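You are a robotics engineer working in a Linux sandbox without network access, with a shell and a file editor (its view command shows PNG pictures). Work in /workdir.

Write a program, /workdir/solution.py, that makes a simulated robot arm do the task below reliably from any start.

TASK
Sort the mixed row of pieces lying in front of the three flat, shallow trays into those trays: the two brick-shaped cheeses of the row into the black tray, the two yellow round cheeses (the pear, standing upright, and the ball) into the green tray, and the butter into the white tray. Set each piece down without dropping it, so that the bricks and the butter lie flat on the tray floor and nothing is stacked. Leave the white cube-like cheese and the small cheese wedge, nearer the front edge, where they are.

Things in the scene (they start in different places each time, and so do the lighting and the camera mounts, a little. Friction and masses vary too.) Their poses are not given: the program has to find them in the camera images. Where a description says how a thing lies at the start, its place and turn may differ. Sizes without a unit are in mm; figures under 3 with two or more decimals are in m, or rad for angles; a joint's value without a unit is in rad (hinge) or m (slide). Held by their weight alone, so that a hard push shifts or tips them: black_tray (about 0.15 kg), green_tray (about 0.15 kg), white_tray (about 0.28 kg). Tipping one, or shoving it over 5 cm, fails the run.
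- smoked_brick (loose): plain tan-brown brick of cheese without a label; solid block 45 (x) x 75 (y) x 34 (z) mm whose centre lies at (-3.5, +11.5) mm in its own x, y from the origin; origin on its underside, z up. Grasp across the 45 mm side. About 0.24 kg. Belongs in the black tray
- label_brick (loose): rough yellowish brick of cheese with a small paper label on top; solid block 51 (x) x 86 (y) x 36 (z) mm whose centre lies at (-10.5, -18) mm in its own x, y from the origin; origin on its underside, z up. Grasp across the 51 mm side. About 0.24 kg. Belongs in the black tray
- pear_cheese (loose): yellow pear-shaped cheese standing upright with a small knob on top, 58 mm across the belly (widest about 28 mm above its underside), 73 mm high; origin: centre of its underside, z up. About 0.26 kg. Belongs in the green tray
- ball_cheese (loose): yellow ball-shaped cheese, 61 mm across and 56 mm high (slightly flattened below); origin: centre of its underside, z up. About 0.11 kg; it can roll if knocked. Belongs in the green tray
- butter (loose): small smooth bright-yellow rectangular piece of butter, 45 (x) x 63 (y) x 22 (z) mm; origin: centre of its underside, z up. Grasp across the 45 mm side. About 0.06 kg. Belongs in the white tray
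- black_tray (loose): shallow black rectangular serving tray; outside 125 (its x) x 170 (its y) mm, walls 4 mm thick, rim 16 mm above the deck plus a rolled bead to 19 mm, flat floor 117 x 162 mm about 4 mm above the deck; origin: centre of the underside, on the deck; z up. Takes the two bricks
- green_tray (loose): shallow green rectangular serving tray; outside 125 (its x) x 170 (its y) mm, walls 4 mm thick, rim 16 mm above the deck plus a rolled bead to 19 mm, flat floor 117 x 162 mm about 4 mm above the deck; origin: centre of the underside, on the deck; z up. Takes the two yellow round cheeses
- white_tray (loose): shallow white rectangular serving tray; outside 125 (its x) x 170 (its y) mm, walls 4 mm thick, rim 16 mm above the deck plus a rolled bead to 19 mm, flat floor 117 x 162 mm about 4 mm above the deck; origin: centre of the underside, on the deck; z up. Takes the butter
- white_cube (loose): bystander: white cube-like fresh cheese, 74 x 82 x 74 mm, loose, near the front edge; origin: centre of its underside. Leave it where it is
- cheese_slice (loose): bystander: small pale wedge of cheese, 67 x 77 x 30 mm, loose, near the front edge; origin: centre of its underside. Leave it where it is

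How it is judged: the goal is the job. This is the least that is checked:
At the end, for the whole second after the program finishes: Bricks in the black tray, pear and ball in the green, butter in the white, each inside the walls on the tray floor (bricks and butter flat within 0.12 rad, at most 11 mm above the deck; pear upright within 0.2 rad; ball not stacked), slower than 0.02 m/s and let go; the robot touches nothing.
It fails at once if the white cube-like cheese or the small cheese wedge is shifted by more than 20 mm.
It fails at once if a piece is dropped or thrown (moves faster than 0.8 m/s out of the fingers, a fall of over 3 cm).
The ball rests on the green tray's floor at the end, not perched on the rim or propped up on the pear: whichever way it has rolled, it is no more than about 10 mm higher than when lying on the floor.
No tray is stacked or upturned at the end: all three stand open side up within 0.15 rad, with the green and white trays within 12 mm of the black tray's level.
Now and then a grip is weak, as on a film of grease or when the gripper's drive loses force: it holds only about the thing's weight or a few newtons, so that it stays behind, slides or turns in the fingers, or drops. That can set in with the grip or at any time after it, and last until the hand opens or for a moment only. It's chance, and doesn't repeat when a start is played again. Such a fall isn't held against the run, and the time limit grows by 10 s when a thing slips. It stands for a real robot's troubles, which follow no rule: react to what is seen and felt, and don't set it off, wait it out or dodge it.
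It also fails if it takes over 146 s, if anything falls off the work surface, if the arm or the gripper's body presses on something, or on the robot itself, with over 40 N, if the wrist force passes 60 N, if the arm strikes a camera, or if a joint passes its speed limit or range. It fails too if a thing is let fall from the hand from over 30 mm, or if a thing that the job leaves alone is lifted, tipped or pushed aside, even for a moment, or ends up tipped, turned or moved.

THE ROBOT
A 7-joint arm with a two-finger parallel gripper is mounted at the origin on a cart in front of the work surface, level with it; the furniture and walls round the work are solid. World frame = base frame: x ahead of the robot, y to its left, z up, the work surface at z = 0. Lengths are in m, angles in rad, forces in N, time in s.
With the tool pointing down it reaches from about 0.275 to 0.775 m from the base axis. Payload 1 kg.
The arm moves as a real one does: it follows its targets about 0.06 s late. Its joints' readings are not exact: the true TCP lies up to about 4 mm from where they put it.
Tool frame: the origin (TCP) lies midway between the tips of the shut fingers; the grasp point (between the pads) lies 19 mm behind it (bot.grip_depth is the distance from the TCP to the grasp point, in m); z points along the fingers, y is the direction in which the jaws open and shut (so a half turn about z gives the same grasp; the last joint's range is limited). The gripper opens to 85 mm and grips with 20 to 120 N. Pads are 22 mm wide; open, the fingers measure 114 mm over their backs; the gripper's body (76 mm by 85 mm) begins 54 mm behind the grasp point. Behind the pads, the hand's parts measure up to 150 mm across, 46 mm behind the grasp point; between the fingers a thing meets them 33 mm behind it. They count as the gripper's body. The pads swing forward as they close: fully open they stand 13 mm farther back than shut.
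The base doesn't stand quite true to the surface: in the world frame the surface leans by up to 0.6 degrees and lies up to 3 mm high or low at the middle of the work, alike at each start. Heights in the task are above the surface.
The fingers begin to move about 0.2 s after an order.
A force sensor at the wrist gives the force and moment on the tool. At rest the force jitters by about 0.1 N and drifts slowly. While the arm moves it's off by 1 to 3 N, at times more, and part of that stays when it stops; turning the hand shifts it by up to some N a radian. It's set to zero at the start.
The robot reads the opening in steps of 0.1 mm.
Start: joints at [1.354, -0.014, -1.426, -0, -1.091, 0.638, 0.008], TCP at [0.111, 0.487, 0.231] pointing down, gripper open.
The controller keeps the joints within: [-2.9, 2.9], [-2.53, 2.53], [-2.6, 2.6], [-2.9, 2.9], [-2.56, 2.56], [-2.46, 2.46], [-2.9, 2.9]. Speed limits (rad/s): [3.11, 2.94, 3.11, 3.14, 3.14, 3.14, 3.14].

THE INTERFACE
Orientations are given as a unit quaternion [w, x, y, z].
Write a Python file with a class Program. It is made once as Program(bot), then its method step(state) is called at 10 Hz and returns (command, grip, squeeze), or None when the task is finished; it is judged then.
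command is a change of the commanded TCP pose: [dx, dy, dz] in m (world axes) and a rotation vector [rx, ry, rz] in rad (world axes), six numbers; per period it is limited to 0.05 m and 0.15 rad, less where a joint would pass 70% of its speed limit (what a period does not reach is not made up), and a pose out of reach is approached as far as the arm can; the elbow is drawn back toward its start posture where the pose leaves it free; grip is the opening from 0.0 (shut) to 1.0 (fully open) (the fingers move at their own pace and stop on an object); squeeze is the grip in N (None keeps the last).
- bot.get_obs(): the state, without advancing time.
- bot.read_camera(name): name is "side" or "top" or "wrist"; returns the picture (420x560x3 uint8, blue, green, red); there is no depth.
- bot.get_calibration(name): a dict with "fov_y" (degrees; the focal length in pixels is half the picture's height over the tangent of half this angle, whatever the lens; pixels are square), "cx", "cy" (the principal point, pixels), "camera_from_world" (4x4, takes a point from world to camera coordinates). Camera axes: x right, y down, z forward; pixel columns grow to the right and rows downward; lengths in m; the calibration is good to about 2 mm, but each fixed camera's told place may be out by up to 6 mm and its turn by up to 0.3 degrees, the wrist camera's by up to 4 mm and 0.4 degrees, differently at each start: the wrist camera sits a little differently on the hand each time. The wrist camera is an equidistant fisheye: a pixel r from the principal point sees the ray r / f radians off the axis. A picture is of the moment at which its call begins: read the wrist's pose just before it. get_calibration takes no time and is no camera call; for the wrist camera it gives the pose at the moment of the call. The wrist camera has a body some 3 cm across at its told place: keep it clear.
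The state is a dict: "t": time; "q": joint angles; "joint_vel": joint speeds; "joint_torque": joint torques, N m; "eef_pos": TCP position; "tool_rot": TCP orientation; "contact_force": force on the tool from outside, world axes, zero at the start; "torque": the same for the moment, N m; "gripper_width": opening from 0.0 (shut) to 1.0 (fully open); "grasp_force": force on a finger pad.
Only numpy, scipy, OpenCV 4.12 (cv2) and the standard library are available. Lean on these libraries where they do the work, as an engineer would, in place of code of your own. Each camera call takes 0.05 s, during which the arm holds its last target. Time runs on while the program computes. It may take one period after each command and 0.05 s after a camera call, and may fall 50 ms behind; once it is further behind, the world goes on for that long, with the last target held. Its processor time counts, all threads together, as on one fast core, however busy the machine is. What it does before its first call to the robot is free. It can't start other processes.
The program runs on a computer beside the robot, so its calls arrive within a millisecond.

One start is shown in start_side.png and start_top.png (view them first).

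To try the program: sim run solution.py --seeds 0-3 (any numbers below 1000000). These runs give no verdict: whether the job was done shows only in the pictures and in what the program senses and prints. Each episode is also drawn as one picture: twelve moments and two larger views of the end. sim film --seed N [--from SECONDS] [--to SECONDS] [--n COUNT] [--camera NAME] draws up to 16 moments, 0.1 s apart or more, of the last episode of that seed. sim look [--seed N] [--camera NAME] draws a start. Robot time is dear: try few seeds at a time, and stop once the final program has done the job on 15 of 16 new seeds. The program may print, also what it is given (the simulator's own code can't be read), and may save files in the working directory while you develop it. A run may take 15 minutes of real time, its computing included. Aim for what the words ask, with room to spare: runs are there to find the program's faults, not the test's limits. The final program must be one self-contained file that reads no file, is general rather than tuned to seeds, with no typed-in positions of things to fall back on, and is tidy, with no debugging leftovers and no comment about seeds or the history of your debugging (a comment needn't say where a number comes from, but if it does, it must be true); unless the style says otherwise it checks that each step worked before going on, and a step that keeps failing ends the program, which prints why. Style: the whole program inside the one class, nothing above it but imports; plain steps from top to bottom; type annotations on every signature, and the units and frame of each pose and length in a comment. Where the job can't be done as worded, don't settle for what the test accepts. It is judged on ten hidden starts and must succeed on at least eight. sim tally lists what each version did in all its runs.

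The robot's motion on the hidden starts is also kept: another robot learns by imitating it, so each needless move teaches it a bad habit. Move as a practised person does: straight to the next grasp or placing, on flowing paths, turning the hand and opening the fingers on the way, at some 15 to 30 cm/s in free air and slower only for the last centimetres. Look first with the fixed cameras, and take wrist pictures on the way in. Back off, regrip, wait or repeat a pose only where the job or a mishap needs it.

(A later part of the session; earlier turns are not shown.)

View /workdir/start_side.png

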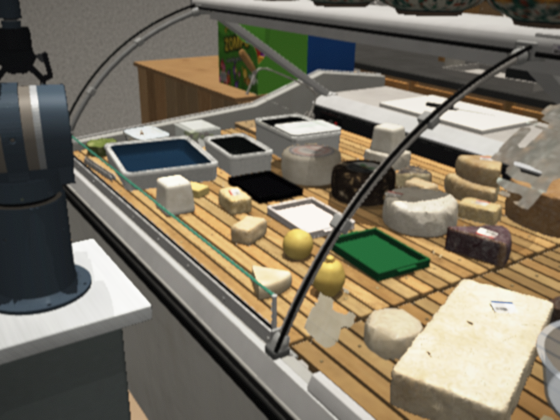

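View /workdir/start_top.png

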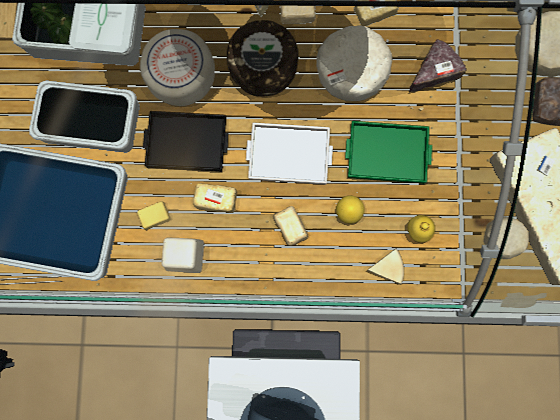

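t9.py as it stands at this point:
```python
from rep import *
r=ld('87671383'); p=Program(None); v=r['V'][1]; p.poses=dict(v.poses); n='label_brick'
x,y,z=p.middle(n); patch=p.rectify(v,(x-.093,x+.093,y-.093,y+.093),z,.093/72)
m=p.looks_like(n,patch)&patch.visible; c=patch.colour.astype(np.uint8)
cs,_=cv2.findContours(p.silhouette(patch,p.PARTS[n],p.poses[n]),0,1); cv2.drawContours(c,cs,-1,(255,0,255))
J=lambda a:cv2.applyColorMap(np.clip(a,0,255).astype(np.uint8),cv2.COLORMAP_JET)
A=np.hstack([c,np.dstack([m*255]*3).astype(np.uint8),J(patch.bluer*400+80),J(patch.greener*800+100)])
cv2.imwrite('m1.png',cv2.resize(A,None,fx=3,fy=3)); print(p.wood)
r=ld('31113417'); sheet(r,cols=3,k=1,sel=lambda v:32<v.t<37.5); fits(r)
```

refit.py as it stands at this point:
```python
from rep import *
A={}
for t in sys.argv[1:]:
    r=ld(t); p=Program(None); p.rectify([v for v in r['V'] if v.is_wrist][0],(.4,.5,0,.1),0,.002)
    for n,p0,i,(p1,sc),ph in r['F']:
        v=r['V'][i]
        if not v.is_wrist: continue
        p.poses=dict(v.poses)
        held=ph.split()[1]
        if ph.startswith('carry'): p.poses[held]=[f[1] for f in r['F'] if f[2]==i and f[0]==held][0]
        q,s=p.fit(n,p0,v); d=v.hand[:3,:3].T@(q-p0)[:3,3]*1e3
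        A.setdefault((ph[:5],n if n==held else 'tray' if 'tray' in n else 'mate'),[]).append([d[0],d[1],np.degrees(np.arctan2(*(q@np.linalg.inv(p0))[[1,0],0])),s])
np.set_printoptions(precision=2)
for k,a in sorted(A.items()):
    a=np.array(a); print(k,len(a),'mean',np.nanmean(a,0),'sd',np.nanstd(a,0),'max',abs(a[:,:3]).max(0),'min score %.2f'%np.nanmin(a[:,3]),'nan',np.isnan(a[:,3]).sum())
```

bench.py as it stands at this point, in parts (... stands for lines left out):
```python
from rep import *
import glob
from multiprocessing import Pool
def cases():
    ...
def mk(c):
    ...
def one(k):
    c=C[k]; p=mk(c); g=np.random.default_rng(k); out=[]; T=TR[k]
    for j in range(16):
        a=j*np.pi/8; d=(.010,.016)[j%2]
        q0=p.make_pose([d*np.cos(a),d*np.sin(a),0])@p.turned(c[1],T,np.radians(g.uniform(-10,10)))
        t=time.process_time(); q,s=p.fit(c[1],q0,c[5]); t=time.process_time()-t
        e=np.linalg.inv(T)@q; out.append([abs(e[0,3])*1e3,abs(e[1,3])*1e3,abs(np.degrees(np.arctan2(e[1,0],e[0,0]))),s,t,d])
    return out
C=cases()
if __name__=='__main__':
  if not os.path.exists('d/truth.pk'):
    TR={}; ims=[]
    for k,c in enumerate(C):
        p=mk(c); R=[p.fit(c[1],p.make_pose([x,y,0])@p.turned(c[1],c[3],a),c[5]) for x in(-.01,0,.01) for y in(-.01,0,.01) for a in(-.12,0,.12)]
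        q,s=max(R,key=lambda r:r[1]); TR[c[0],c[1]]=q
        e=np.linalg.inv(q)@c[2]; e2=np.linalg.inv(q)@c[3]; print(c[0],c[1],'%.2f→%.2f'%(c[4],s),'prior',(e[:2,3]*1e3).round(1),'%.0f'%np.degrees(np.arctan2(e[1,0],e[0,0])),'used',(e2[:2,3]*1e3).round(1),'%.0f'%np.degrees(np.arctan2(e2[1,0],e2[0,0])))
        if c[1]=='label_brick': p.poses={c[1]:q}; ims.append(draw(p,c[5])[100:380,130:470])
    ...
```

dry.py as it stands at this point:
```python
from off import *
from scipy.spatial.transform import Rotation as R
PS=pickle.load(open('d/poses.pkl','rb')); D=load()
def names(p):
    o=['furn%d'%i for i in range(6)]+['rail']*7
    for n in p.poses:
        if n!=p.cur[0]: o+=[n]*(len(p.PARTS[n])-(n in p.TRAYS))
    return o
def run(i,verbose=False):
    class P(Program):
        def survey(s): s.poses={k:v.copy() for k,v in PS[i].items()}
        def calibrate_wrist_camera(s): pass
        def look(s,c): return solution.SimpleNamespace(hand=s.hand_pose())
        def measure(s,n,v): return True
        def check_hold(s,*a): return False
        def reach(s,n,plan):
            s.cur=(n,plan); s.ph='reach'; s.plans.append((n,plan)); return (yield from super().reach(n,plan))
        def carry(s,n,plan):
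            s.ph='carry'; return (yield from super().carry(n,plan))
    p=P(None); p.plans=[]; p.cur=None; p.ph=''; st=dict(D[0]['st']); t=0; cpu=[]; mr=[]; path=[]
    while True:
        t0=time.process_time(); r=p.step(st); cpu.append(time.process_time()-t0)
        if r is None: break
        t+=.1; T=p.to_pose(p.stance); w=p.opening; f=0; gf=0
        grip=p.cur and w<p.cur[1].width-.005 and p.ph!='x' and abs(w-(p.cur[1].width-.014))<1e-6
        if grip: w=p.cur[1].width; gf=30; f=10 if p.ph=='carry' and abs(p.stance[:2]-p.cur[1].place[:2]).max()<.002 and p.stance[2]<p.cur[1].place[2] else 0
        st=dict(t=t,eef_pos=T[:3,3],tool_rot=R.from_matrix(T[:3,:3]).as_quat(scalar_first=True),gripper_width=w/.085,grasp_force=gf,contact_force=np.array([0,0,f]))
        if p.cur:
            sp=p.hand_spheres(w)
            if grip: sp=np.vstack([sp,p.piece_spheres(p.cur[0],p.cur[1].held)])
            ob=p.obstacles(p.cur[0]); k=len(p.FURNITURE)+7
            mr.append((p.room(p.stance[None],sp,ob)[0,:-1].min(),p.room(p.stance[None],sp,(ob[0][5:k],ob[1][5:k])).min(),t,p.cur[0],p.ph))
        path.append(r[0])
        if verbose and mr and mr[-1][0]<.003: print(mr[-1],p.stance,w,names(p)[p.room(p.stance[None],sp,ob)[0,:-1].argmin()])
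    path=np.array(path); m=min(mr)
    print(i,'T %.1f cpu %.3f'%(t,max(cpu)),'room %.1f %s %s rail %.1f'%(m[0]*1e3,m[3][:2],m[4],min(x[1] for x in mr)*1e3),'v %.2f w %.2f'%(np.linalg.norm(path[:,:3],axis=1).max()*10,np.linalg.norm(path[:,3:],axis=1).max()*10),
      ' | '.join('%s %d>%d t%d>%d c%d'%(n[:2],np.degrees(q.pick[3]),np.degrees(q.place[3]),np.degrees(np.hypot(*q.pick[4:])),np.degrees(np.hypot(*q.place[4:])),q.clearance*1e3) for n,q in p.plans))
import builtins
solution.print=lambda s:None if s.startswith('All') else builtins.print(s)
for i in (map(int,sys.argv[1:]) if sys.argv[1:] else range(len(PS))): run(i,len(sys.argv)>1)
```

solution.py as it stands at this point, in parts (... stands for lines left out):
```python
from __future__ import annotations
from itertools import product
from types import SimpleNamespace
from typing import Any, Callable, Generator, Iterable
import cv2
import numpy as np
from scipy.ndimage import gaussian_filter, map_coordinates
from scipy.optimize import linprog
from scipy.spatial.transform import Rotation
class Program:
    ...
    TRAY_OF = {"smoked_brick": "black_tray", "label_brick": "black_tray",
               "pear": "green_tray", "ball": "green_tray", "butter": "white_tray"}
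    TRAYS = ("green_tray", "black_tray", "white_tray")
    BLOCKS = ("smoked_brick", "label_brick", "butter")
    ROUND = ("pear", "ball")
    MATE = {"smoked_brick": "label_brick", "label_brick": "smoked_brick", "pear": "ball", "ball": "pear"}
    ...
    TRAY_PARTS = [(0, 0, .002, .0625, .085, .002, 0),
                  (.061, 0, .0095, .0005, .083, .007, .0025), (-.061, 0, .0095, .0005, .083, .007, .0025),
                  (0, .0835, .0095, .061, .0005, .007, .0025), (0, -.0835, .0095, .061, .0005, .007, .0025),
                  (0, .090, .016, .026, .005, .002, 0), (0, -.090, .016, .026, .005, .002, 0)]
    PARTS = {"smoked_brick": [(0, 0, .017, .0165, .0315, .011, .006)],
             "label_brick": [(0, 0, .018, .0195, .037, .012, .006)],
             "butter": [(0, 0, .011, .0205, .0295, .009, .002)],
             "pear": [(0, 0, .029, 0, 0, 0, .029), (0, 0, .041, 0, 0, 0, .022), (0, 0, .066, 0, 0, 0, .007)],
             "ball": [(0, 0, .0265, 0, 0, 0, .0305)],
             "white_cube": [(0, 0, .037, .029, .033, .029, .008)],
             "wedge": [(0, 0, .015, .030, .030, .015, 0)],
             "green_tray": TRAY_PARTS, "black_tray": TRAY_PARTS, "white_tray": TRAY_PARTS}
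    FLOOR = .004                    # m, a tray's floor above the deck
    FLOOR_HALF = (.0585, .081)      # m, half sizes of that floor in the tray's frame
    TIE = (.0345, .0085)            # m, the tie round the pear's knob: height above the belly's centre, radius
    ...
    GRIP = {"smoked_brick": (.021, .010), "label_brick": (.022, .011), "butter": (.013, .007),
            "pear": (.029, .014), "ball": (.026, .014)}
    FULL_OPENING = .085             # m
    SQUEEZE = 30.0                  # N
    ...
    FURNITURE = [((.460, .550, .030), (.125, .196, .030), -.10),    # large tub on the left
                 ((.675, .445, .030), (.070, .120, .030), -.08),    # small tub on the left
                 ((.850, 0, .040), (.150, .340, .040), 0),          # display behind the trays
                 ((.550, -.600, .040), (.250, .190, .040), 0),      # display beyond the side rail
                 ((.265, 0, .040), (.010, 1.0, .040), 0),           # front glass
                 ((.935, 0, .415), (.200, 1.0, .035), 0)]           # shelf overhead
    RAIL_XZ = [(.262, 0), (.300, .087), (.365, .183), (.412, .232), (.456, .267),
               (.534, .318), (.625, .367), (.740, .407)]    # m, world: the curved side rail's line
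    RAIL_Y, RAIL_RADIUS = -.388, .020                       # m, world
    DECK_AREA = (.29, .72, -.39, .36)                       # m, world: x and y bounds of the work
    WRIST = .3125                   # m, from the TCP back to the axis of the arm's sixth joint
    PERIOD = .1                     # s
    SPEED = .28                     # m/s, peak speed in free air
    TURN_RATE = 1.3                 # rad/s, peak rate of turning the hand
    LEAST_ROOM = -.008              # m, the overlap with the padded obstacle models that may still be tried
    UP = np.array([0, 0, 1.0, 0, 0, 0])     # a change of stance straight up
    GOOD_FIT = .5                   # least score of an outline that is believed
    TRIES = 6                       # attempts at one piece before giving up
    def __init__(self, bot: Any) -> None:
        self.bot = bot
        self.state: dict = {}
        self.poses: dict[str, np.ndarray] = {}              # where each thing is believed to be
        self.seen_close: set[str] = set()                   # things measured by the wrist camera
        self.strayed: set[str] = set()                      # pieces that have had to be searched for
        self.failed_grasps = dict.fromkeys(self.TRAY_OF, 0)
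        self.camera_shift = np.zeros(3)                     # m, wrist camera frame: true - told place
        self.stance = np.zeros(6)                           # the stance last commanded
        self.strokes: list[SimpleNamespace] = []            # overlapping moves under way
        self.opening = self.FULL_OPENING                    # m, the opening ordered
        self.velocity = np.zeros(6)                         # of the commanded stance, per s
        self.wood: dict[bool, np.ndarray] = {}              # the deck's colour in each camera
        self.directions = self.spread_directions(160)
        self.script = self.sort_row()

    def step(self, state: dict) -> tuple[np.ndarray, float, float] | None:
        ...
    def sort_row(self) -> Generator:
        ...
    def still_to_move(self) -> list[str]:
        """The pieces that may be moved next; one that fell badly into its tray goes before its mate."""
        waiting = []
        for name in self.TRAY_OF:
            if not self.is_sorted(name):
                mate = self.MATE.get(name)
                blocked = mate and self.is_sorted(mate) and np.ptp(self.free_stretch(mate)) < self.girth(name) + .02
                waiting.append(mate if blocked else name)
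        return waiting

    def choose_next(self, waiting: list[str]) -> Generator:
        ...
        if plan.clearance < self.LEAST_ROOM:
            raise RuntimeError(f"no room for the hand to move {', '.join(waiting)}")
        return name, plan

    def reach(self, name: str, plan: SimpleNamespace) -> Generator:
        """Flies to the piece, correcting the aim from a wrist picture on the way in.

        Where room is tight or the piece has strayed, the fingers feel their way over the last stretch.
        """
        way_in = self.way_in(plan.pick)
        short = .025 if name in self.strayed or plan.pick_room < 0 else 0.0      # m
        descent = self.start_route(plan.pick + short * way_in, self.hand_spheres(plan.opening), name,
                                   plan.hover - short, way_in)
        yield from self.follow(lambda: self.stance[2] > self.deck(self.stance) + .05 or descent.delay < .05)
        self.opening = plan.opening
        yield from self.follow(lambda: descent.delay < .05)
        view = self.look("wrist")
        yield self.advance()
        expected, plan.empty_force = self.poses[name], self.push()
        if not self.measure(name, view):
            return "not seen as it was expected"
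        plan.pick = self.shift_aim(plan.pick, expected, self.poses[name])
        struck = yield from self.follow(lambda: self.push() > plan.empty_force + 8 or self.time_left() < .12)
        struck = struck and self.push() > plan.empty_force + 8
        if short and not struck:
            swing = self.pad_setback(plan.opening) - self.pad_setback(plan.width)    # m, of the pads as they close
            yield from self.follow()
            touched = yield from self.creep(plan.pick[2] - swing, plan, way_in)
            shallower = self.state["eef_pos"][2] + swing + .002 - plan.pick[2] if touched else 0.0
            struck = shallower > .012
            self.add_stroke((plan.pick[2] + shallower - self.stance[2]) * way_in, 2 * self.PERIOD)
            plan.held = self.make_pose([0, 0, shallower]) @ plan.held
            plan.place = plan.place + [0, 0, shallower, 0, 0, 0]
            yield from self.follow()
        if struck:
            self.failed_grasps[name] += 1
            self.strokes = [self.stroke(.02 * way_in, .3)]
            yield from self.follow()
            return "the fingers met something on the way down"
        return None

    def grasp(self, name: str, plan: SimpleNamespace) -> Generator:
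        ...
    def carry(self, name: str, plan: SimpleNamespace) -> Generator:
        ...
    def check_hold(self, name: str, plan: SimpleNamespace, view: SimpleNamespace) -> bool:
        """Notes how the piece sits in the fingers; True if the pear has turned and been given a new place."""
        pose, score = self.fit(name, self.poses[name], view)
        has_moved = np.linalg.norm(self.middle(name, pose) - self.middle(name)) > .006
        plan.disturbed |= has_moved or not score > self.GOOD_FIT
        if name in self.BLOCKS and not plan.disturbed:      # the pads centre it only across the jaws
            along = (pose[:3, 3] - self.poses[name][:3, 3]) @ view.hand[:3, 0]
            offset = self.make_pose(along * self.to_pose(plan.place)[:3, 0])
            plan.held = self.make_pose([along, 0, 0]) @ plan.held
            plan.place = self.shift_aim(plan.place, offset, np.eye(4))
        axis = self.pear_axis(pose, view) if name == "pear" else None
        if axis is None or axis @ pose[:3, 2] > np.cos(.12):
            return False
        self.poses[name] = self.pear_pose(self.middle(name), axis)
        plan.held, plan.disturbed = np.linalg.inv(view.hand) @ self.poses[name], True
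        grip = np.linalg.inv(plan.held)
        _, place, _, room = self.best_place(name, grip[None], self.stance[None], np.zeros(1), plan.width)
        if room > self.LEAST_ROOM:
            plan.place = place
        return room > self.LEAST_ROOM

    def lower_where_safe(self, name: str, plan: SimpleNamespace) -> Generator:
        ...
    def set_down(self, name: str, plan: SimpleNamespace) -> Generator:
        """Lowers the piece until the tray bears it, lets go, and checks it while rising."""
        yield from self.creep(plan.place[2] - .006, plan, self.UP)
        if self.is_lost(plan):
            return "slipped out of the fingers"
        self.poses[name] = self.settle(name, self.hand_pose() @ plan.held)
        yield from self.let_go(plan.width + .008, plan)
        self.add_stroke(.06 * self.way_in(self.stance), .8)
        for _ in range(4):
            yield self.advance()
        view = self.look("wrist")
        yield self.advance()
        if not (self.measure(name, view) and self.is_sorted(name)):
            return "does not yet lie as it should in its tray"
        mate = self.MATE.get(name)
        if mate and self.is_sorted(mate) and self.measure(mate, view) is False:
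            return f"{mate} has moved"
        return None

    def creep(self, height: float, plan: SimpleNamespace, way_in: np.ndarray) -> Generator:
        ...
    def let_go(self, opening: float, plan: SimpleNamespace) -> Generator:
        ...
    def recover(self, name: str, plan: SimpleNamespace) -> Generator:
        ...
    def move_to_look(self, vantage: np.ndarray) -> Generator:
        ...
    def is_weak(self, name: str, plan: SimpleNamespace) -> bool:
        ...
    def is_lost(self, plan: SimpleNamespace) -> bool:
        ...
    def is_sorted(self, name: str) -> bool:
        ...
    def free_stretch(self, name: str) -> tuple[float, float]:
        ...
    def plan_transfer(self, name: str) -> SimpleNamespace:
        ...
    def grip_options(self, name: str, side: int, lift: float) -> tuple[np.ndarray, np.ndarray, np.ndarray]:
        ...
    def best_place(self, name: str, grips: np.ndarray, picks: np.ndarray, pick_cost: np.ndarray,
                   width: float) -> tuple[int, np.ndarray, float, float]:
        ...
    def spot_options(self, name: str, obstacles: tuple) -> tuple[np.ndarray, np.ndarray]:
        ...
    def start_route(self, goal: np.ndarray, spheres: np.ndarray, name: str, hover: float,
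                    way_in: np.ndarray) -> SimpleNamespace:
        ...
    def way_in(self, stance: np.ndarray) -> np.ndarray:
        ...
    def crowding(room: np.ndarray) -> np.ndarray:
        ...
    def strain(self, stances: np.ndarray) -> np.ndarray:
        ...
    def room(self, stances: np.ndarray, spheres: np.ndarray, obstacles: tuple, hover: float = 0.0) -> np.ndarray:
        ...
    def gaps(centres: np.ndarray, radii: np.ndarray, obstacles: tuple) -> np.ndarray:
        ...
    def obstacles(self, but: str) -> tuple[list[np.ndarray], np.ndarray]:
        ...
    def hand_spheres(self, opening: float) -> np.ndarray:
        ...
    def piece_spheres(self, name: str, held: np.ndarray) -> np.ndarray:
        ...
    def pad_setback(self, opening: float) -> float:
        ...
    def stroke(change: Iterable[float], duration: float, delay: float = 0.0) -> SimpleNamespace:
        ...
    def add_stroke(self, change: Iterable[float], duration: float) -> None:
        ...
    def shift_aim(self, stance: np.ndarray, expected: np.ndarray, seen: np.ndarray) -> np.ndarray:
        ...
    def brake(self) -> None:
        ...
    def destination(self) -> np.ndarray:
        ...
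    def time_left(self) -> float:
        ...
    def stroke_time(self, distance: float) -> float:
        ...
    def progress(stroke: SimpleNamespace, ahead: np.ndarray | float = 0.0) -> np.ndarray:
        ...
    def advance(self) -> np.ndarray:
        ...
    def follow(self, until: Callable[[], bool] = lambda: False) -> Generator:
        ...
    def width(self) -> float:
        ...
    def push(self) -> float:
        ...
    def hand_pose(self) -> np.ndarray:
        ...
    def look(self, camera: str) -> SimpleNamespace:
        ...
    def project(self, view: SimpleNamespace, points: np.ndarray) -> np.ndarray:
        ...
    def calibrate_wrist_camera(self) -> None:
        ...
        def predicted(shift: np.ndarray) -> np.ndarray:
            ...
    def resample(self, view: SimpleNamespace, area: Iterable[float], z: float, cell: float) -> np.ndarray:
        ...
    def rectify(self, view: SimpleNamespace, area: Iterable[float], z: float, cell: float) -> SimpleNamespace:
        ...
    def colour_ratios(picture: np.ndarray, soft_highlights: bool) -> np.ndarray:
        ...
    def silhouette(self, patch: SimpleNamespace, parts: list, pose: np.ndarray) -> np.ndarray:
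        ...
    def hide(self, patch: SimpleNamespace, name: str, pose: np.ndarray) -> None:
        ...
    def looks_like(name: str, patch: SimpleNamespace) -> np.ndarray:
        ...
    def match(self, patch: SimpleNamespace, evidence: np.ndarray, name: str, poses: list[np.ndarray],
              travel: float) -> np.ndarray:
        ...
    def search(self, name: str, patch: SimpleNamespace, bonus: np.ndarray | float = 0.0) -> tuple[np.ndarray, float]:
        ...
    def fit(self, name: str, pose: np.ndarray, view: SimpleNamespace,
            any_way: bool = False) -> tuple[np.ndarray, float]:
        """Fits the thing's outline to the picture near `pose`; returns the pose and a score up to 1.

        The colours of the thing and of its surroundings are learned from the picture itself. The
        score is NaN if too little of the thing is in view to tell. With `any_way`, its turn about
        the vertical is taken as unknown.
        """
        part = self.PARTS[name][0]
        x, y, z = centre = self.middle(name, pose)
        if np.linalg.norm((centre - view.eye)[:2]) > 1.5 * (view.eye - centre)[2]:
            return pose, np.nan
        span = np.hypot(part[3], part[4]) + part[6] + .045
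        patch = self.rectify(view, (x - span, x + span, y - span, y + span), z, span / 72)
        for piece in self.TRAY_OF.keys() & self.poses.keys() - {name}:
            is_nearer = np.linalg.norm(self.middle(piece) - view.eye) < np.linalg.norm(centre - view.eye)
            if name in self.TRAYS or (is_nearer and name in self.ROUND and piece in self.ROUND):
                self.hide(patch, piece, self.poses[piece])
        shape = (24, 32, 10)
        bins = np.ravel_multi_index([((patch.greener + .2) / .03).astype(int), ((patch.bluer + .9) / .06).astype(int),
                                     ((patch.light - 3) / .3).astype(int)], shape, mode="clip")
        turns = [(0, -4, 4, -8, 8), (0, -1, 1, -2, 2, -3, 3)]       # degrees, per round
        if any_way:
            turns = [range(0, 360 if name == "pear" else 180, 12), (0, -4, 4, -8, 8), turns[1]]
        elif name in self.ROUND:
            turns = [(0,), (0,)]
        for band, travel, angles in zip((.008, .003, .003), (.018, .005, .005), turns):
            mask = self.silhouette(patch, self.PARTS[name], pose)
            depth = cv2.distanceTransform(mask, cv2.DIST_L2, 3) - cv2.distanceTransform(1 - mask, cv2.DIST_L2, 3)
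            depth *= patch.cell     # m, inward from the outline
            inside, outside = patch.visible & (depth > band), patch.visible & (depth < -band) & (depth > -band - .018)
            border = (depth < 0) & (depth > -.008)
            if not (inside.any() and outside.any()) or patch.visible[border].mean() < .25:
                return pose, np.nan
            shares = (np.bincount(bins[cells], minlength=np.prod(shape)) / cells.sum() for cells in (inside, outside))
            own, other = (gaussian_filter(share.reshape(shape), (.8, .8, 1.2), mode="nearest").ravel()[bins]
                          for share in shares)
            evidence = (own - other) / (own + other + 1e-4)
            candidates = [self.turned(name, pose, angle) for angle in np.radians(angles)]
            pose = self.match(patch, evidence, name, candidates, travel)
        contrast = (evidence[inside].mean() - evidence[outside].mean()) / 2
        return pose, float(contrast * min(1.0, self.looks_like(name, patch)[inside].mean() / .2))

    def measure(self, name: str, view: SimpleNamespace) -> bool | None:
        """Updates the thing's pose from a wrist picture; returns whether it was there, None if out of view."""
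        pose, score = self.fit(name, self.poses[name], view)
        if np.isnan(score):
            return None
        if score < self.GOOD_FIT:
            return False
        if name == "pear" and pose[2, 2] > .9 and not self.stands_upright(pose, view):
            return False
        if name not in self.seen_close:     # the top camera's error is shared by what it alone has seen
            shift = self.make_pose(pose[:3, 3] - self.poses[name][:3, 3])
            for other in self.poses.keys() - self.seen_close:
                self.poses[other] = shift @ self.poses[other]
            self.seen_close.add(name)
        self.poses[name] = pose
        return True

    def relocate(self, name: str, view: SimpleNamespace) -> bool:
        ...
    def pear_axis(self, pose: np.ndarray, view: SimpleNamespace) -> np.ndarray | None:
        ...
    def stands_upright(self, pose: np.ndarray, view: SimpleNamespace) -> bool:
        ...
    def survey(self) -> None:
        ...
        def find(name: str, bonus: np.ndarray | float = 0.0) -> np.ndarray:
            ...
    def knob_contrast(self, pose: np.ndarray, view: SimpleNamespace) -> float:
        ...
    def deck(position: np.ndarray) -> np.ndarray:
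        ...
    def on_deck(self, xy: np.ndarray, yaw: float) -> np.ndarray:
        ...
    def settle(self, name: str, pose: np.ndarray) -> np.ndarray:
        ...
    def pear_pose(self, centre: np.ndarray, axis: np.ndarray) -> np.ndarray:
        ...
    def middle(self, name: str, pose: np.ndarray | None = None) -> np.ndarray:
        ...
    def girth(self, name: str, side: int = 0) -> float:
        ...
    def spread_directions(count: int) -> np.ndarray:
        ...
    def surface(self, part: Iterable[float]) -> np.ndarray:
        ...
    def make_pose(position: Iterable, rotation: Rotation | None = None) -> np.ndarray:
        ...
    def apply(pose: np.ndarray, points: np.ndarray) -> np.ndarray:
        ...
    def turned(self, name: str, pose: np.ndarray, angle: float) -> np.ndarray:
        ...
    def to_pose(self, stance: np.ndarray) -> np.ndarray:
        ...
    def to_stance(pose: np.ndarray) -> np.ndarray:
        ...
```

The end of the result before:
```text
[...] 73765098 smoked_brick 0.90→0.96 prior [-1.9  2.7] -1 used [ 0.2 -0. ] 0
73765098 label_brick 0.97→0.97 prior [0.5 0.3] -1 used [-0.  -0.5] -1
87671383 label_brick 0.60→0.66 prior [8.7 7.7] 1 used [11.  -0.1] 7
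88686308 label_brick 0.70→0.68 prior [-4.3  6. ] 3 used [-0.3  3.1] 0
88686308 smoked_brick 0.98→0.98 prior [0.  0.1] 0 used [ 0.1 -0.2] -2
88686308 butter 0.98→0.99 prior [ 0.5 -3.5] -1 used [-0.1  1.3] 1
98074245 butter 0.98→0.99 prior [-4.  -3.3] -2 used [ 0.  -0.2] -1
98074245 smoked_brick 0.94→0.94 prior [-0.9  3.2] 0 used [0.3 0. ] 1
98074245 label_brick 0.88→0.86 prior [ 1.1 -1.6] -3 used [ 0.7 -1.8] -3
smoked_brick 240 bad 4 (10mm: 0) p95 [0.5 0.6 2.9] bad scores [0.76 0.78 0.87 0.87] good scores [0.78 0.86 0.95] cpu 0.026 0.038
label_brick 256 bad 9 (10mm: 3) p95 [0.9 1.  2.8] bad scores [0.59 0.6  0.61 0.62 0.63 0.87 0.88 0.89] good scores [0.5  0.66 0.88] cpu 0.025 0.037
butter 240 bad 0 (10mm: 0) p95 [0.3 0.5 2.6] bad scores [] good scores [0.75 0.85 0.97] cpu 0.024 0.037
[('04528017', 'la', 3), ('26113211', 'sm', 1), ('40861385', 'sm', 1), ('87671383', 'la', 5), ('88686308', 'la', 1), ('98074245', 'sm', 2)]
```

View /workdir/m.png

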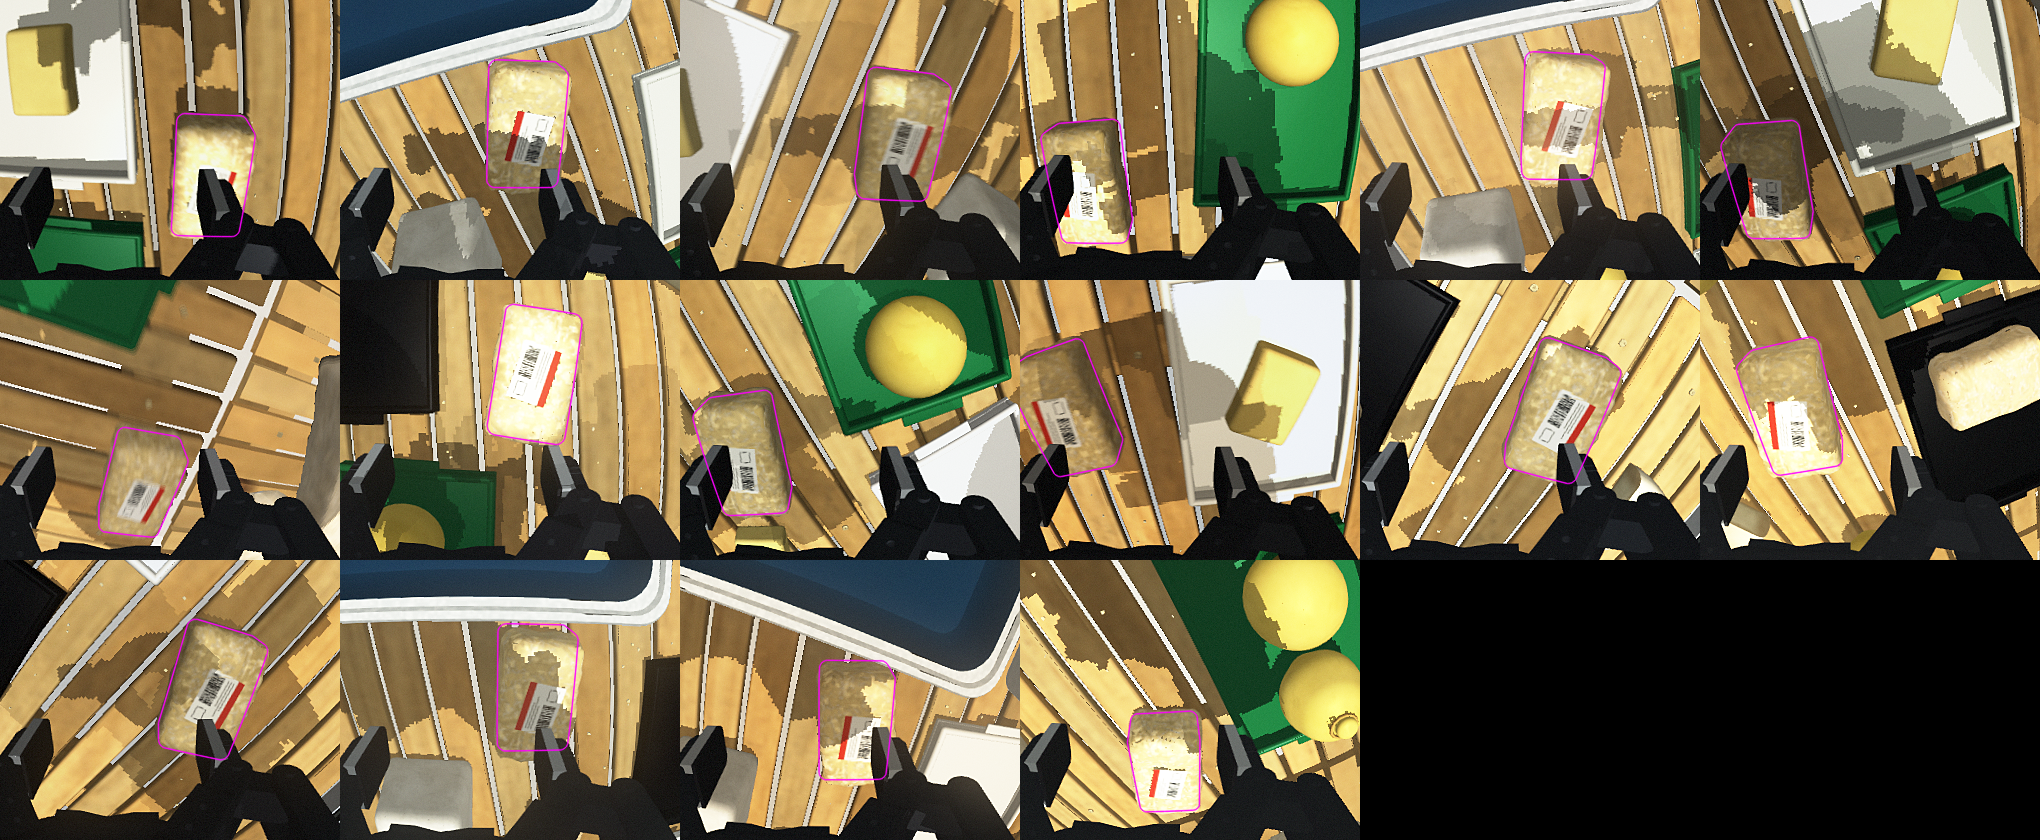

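```bash
cd /workdir && export OMP_NUM_THREADS=1 && cat > t9.py <<'E'
from bench import *
D=pickle.load(open('d/truth.pk','rb')); ims=[]
J=lambda a:cv2.applyColorMap(np.clip(a,0,255).astype(np.uint8),cv2.COLORMAP_JET)
for c in C:
    if (c[0],c[1][:2]) in [('87671383','la'),('88686308','la'),('31113417','la'),('05910980','la'),('43181608','la'),('40861385','sm')]:
        p=mk(c); n=c[1]; v=c[5]; T=D[c[0],n]
        x,y,z=p.middle(n,T); patch=p.rectify(v,(x-.075,x+.075,y-.075,y+.075),z,.093/72)
        m=p.looks_like(n,patch)&patch.visible; col=patch.colour.astype(np.uint8)
        cs,_=cv2.findContours(p.silhouette(patch,p.PARTS[n],T),0,1); cv2.drawContours(col,cs,-1,(255,0,255))
        L=np.log(patch.colour[...,0]+10); g=np.abs(cv2.Sobel(L,-1,1,0))/8  # along slats
        tex=cv2.medianBlur(np.clip(g*8000,0,255).astype(np.uint8),9)
        ims.append(np.hstack([col,np.dstack([m*255]*3).astype(np.uint8),J(patch.bluer*500+80),J(patch.greener*1200+100),J(tex)]))
cv2.imwrite('m1.png',cv2.resize(np.vstack(ims),None,fx=2.4,fy=2.4))
E
python3 t9.py
```

View /workdir/m1.png

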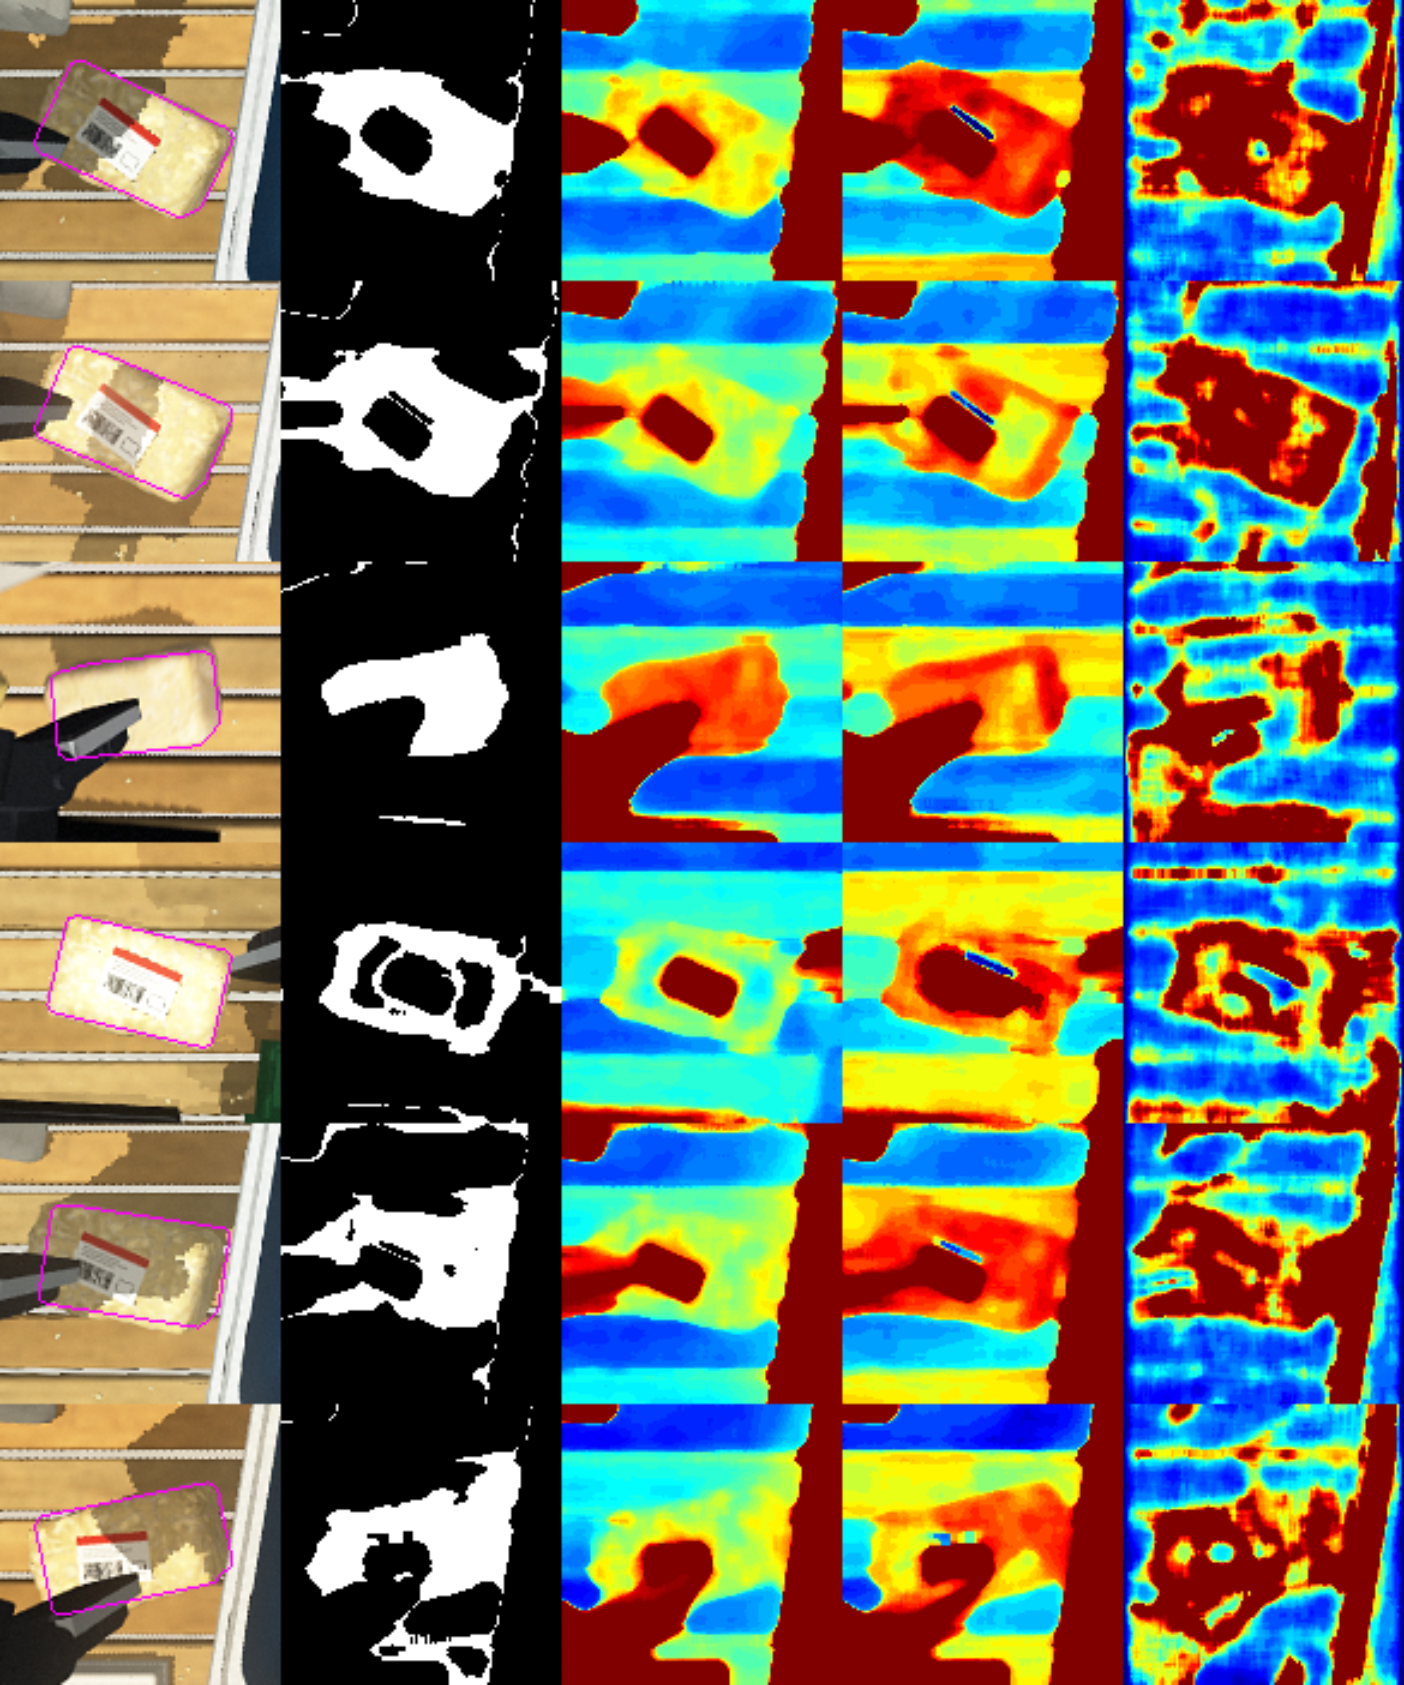

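```bash
cd /workdir && export OMP_NUM_THREADS=1 && python3 - <<'E'
s=open('solution.py').read()
def rep(a,b):
    global s
    assert s.count(a)==1,a
    s=s.replace(a,b)
rep('''        shape = (24, 32, 10)
        bins = np.ravel_multi_index([((patch.greener + .2) / .03).astype(int), ((patch.bluer + .9) / .06).astype(int),
                                     ((patch.light - 3) / .3).astype(int)], shape, mode="clip")
''','''        # The slats run along y and are smooth that way, which tells them from a rough cheese of their colour.
        ripple = np.abs(cv2.Sobel(np.log(patch.colour[..., 0] + 10), -1, 1, 0))
        rough = cv2.medianBlur(np.minimum(1000 * ripple, 255).astype(np.uint8), 7) * (name == "label_brick")
        shape = (24, 32, 10, 4)
        features = [(patch.greener + .2) / .03, (patch.bluer + .9) / .06, (patch.light - 3) / .3, rough / 64]
        bins = np.ravel_multi_index(np.array(features, int), shape, mode="clip")
''')
rep('''            border = (depth < 0) & (depth > -.008)
''','''            if name == "label_brick":       # the paper would make other white things look like part of it
                inside &= patch.bluer < .4
            border = (depth < 0) & (depth > -.008)
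''')
rep('(.8, .8, 1.2), mode','(.8, .8, 1.2, .6), mode')
open('solution.py','w').write(s)
E
mv d/truth.pk d/truth0.pk; python3 bench.py | grep -v "^[0-9]* \(smoked\|butter\)"
```

View /workdir/m.png

```text
04528017 label_brick 0.92→0.95 prior [-0.1 -0.6] -0 used [-0.4 -0.2] -0
05910980 label_brick 0.76→0.87 prior [-1.5  0.3] -0 used [ 0.1 -0.1] 1
26113211 label_brick 0.86→0.93 prior [ 1.6 -1.4] 4 used [ 0.3 -0.1] -0
30501938 label_brick 0.96→0.96 prior [-5.  -2.6] 2 used [-0.2  0.6] -2
31113417 label_brick 0.66→0.85 prior [3.7 5.7] 1 used [ 1.7 -0.9] -1
33333312 label_brick 0.97→0.96 prior [2.2 1.2] 4 used [ 0.1 -0.4] 0
40861385 label_brick 0.85→0.92 prior [1.3 0.3] 1 used [-0.5  0.4] 1
43181608 label_brick 0.80→0.91 prior [-1.2 -0.9] -0 used [0.3 0.3] -0
44609993 label_brick 0.97→0.97 prior [0.4 0.1] -2 used [-0.1 -0.3] -2
47285382 label_brick 0.97→0.97 prior [-3.9  1. ] -0 used [-0.3 -0.4] 3
47479450 label_brick 0.96→0.97 prior [-0.2  0.5] 0 used [0.2 0.2] 0
65820169 label_brick 0.93→0.94 prior [ 1.7 -1.2] 4 used [-0.7 -1.7] 2
73765098 label_brick 0.97→0.97 prior [0.9 0.4] 2 used [ 0.3 -0.5] 2
87671383 label_brick 0.60→0.71 prior [9.8 7. ] 1 used [12.  -0.8] 7
88686308 label_brick 0.70→0.83 prior [-4.1  8. ] 6 used [0.  5.3] 3
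98074245 label_brick 0.88→0.90 prior [ 0.9 -1.6] -3 used [ 0.6 -1.9] -3
smoked_brick 240 bad 4 (10mm: 0) p95 [0.5 0.6 2.9] bad scores [0.75 0.78 0.85 0.87] good scores [0.79 0.87 0.95] cpu 0.030 0.042
label_brick 256 bad 8 (10mm: 1) p95 [0.7 1.3 3. ] bad scores [0.53 0.59 0.6  0.6  0.64 0.66 0.74 0.88] good scores [0.66 0.77 0.92] cpu 0.032 0.042
butter 240 bad 0 (10mm: 0) p95 [0.4 0.4 2.9] bad scores [] good scores [0.75 0.85 0.96] cpu 0.031 0.042
[('04528017', 'la', 2), ('26113211', 'sm', 1), ('40861385', 'sm', 1), ('87671383', 'la', 4), ('88686308', 'la', 2), ('98074245', 'sm', 2)]
```

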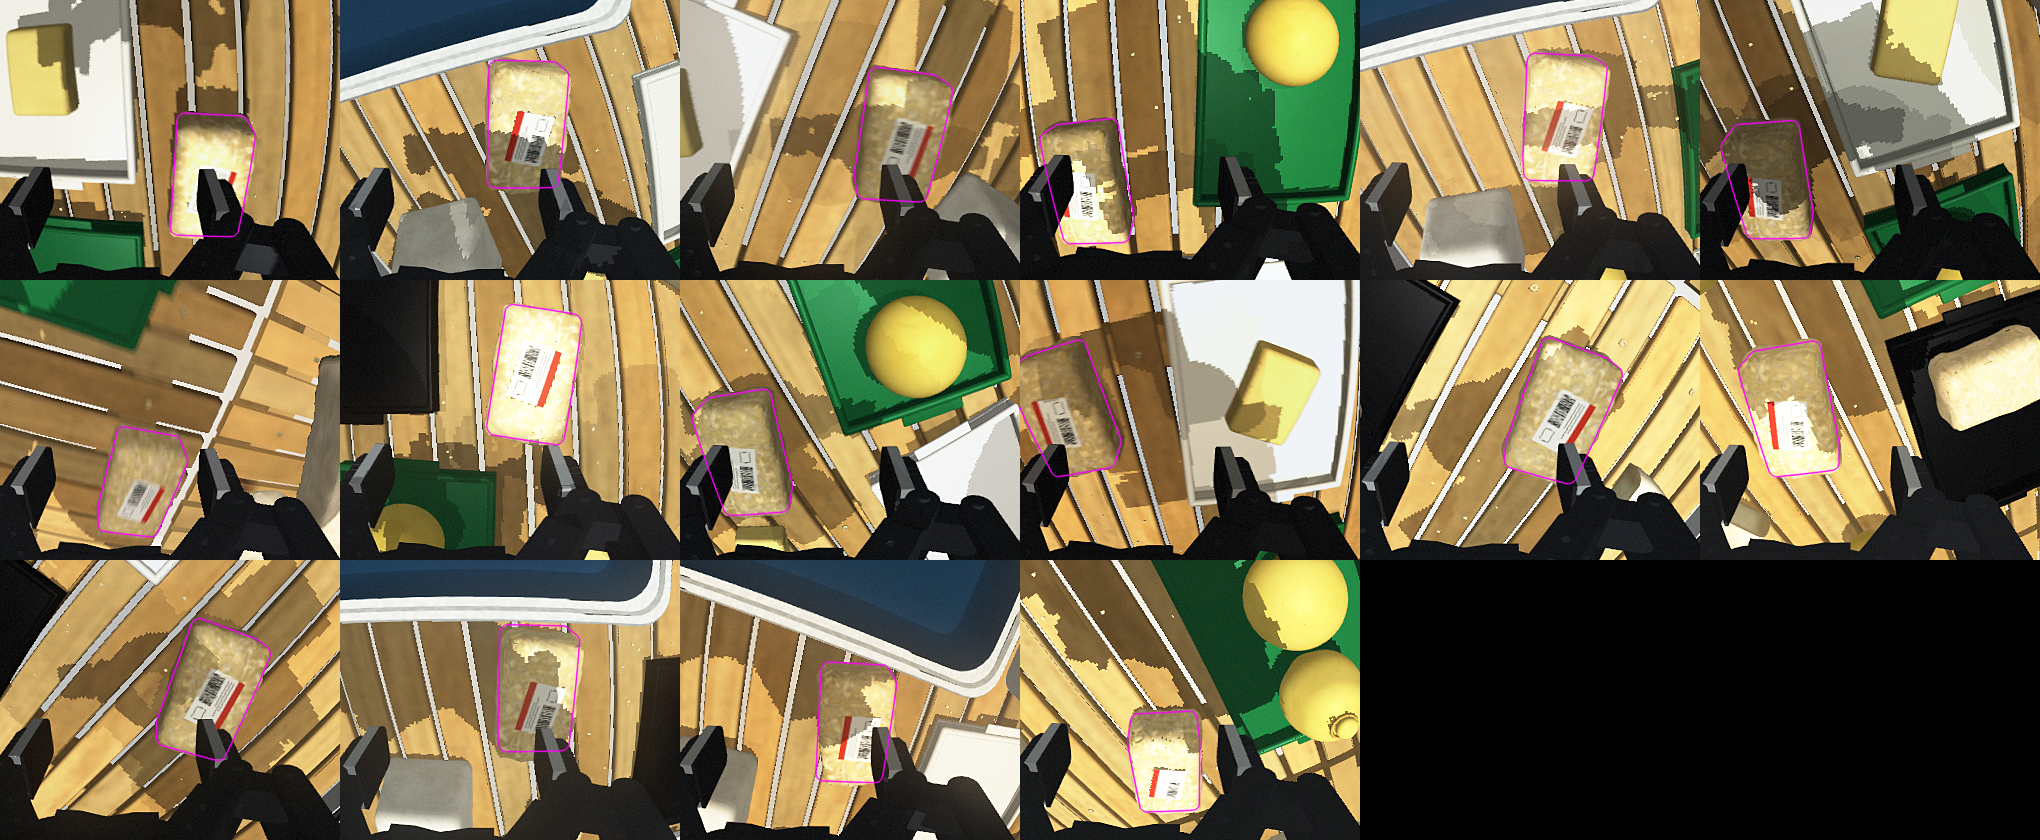

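```bash
cd /workdir && export OMP_NUM_THREADS=1 && python3 - <<'E'
s=open('solution.py').read()
def rep(a,b):
    global s
    assert s.count(a)==1,a
    s=s.replace(a,b)
rep('''        pose, score = self.fit(name, self.poses[name], view)
        if np.isnan(score):
            return None
''','''        pose, score = self.fit(name, self.poses[name], view)
        if np.isnan(score):
            return None
        if name in self.BLOCKS and score < self.SURE_FIT:       # the outline may have settled beside the block
            others = [self.fit(name, pose @ self.make_pose([aside, 0, 0]), view) for aside in (-.012, .012)]
            pose, score = max((pose, score), *others, key=lambda fit: np.nan_to_num(fit[1]))
        self.scores[name] = score
''')
rep('''    TRIES = 6 ''','''    SURE_FIT = .8                   # least score of an outline that the fingers may come down on at speed
    FEEL = .025                     # m, the last stretch of a reach over which the fingers may feel their way
    TRIES = 6 ''')
rep('''        self.strayed: set''','''        self.scores: dict[str, float] = {}                  # how well each was last seen by that camera
        self.strayed: set''')
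rep('''        short = .025 if name in self.strayed or plan.pick_room < 0 else 0.0      # m
''','''        short = self.FEEL if name in self.strayed or plan.pick_room < 0 else 0.0
''')
rep('''        Where room is tight or the piece has strayed, the fingers feel their way over the last stretch.
''','''        Where room is tight, or the piece has strayed or is hard to make out, the fingers feel their way.
''')
rep('''        plan.pick = self.shift_aim(plan.pick, expected, self.poses[name])
''','''        plan.pick = self.shift_aim(plan.pick, expected, self.poses[name])
        if self.scores[name] < self.SURE_FIT and not short:
            short = self.FEEL
            self.add_stroke(short * way_in, max(self.time_left(), .5))
''')
rep('''        mate = self.MATE.get(name)
        if mate and self.is_sorted(mate) and self.measure(mate, view) is False:
            return f"{mate} has moved"
''','''        mate = self.MATE.get(name)
        if mate in self.ROUND and self.is_sorted(mate) and self.measure(mate, view) is False:
            return f"{mate} has rolled or toppled"
''')
open('solution.py','w').write(s)
b=open('bench.py').read()
b=b.replace("t=time.process_time(); q,s=p.fit(c[1],q0,c[5]);","p.poses[c[1]]=q0; p.seen_close={c[1]}; t=time.process_time(); p.measure(c[1],c[5]); q,s=p.poses[c[1]],p.scores.get(c[1],0);")
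open('bench.py','w').write(b)
d=open('dry.py').read().replace("def measure(s,n,v): return True","def measure(s,n,v): s.scores[n]=1; return True"); open('dry.py','w').write(d)
E
python3 bench.py; cp d/poses.pkl d/poses0.pk; python3 off.py | tail -5; python3 - <<'E'
import pickle,numpy as np
A=pickle.load(open('/workdir/d/poses0.pk','rb'));B=pickle.load(open('/workdir/d/poses.pkl','rb'))
for n in A[0]:
    e=np.array([np.linalg.inv(a[n])@b[n] for a,b in zip(A,B)]); d=np.linalg.norm(e[:,:2,3],axis=1)*1e3; y=np.degrees(np.arcsin(np.abs(e[:,1,0])))
    print(n,np.sort(d)[-4:].round(1),np.sort(y)[-4:].round(),d.argmax(),y.argmax())
E
python3 refit.py 65820169 40861385 31113417 98074245 88686308 05910980 04528017
```

```text
smoked_brick 240 bad 2 (10mm: 0) p95 [0.5 0.6 2.6] bad scores [0.85 0.87] good scores [0.81 0.87 0.95] cpu 0.034 0.103
label_brick 256 bad 1 (10mm: 0) p95 [0.5 1.  2.3] bad scores [0.88] good scores [0.66 0.77 0.92] cpu 0.042 0.141
butter 240 bad 0 (10mm: 0) p95 [0.4 0.4 2.9] bad scores [] good scores [0.82 0.85 0.96] cpu 0.032 0.095
[('04528017', 'la', 1), ('98074245', 'sm', 2)]
59 1.05 [1.37 1.41 1.19 1.41 1.39 1.4  1.37 1.55 1.05 1.03 1.28] [0.98 0.95 0.96 0.87 0.91 0.99 0.99 0.96 0.86] [0.079 0.003]
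60 1.19 [1.35 1.38 1.37 1.41 1.44 1.34 1.34 1.68 1.11 0.99 1.18] [0.98 0.94 0.96 0.86 0.97 0.99 0.99 0.98 0.88] [0.096 0.   ]
61 1.00 [1.38 1.34 1.23 1.44 1.49 1.44 1.27 1.65 1.03 0.99 1.33] [0.97 0.96 0.96 0.94 0.95 0.99 0.99 0.97 0.87] [0.095 0.001]
62 1.09 [1.41 1.38 1.33 1.42 1.47 1.42 1.34 1.51 1.03 1.02 1.26] [0.98 0.94 0.83 0.83 0.91 0.99 0.99 0.97 0.87] [0.091 0.   ]
63 1.16 [1.41 1.4  1.28 1.45 1.48 1.44 1.31 1.39 1.08 1.06 1.28] [0.97 0.98 0.96 0.86 0.91 0.99 0.99 0.98 0.9 ] [0.103 0.   ]
green_tray [0.1 0.1 0.2 0.2] [0. 1. 1. 1.] 9 27
black_tray [0.1 0.1 0.1 0.3] [0. 0. 0. 1.] 33 33
white_tray [0.1 0.2 0.2 0.2] [0. 0. 0. 1.] 59 15
ball [0.1 0.1 0.1 0.1] [0. 0. 0. 0.] 39 0
pear [0.1 0.1 0.1 0.1] [0. 0. 0. 0.] 38 0
butter [0.3 0.4 0.4 0.5] [2. 3. 3. 4.] 7 34
white_cube [0.4 0.6 0.8 0.9] [2. 2. 3. 4.] 4 5
label_brick [1.4 1.5 1.6 1.7] [2. 3. 3. 3.] 30 12
wedge [0. 0. 0. 0.] [0. 0. 0. 0.] 3 12
smoked_brick [0.1 0.1 0.1 0.3] [0. 0. 0. 0.] 42 58
('carry', 'ball') 7 mean [0.71 0.22 0.   0.96] sd [1.42 0.27 0.   0.04] max [4.01 0.63 0.  ] min score 0.89 nan 0
('carry', 'butter') 7 mean [ 0.58  0.25 -0.57  0.98] sd [1.97 1.03 3.11 0.01] max [3.83 1.71 6.  ] min score 0.97 nan 0
('carry', 'label_brick') 7 mean [ 0.02 -0.7  -1.71  0.91] sd [2.01 0.69 2.19 0.05] max [3.82 2.03 4.  ] min score 0.83 nan 0
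('carry', 'pear') 7 mean [-0.72 -0.3  -0.    0.93] sd [0.84 0.52 0.   0.05] max [1.85 1.04 0.  ] min score 0.84 nan 0
('carry', 'smoked_brick') 7 mean [-0.24 -0.96 -1.29  0.92] sd [0.35 0.51 1.67 0.06] max [0.62 1.38 4.  ] min score 0.81 nan 0
('carry', 'tray') 35 mean [-1.07  0.   -0.09  0.97] sd [1.54 2.42 0.81 0.02] max [5.54 7.66 3.  ] min score 0.91 nan 0
('reach', 'ball') 8 mean [0.69 0.29 0.   0.99] sd [2.48 0.62 0.   0.01] max [3.61 1.27 0.  ] min score 0.96 nan 0
('reach', 'butter') 7 mean [0.75 0.61 0.71 0.92] sd [2.65 1.68 1.98 0.06] max [5.41 3.81 4.  ] min score 0.84 nan 0
('reach', 'label_brick') 7 mean [-0.67  1.44 -1.57  0.87] sd [3.94 1.71 2.26 0.06] max [8.11 3.74 6.  ] min score 0.77 nan 0
('reach', 'pear') 8 mean [-1.45 -0.56  0.    0.99] sd [1.23 3.64 0.   0.  ] max [4.06 8.65 0.  ] min score 0.99 nan 0
('reach', 'smoked_brick') 7 mean [ 0.97  1.87 -1.71  0.95] sd [2.34 4.49 3.73 0.03] max [ 4.12 12.77  9.  ] min score 0.91 nan 0
('recov', 'ball') 5 mean [ 0.23 -1.55  0.    0.99] sd [1.13 2.64 0.   0.  ] max [1.67 6.81 0.  ] min score 0.99 nan 0
('recov', 'mate') 12 mean [ 0.37 -0.54 -0.08  0.93] sd [1.22 1.34 0.64 0.07] max [3.33 3.91 2.  ] min score 0.82 nan 6
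('recov', 'pear') 1 mean [-0.61 -2.    0.    0.99] sd [0. 0. 0. 0.] max [0.61 2.   0.  ] min score 0.99 nan 0
('recov', 'smoked_brick') 2 mean [-0.86  0.52  0.    0.79] sd [0.87 0.5  0.   0.  ] max [1.73 1.02 0.  ] min score 0.79 nan 0
('recov', 'tray') 6 mean [ 0.98 -0.65  0.17  0.96] sd [1.98 1.49 0.37 0.03] max [4.74 3.18 1.  ] min score 0.91 nan 3
('set_d', 'ball') 7 mean [ 0.23 -0.06  0.    0.99] sd [0.65 0.44 0.   0.01] max [1.65 0.9  0.  ] min score 0.98 nan 0
('set_d', 'butter') 7 mean [-0.19  0.4   1.57  0.99] sd [1.05 0.35 1.99 0.01] max [2.15 1.   5.  ] min score 0.98 nan 0
('set_d', 'label_brick') 7 mean [-1.93  0.22  0.14  0.92] sd [2.51 0.41 2.1  0.06] max [6.29 0.67 4.  ] min score 0.80 nan 0
('set_d', 'mate') 14 mean [-0.01 -1.16 -0.36  0.87] sd [1.4  3.69 1.39 0.06] max [ 2.51 11.19  4.  ] min score 0.72 nan 2
('set_d', 'pear') 7 mean [-1.12 -0.45  0.    0.95] sd [1.13 0.42 0.   0.08] max [3.78 1.08 0.  ] min score 0.75 nan 0
('set_d', 'smoked_brick') 7 mean [-0.44 -0.36  0.14  0.92] sd [0.58 0.74 0.99 0.07] max [1.27 1.07 2.  ] min score 0.78 nan 0
```

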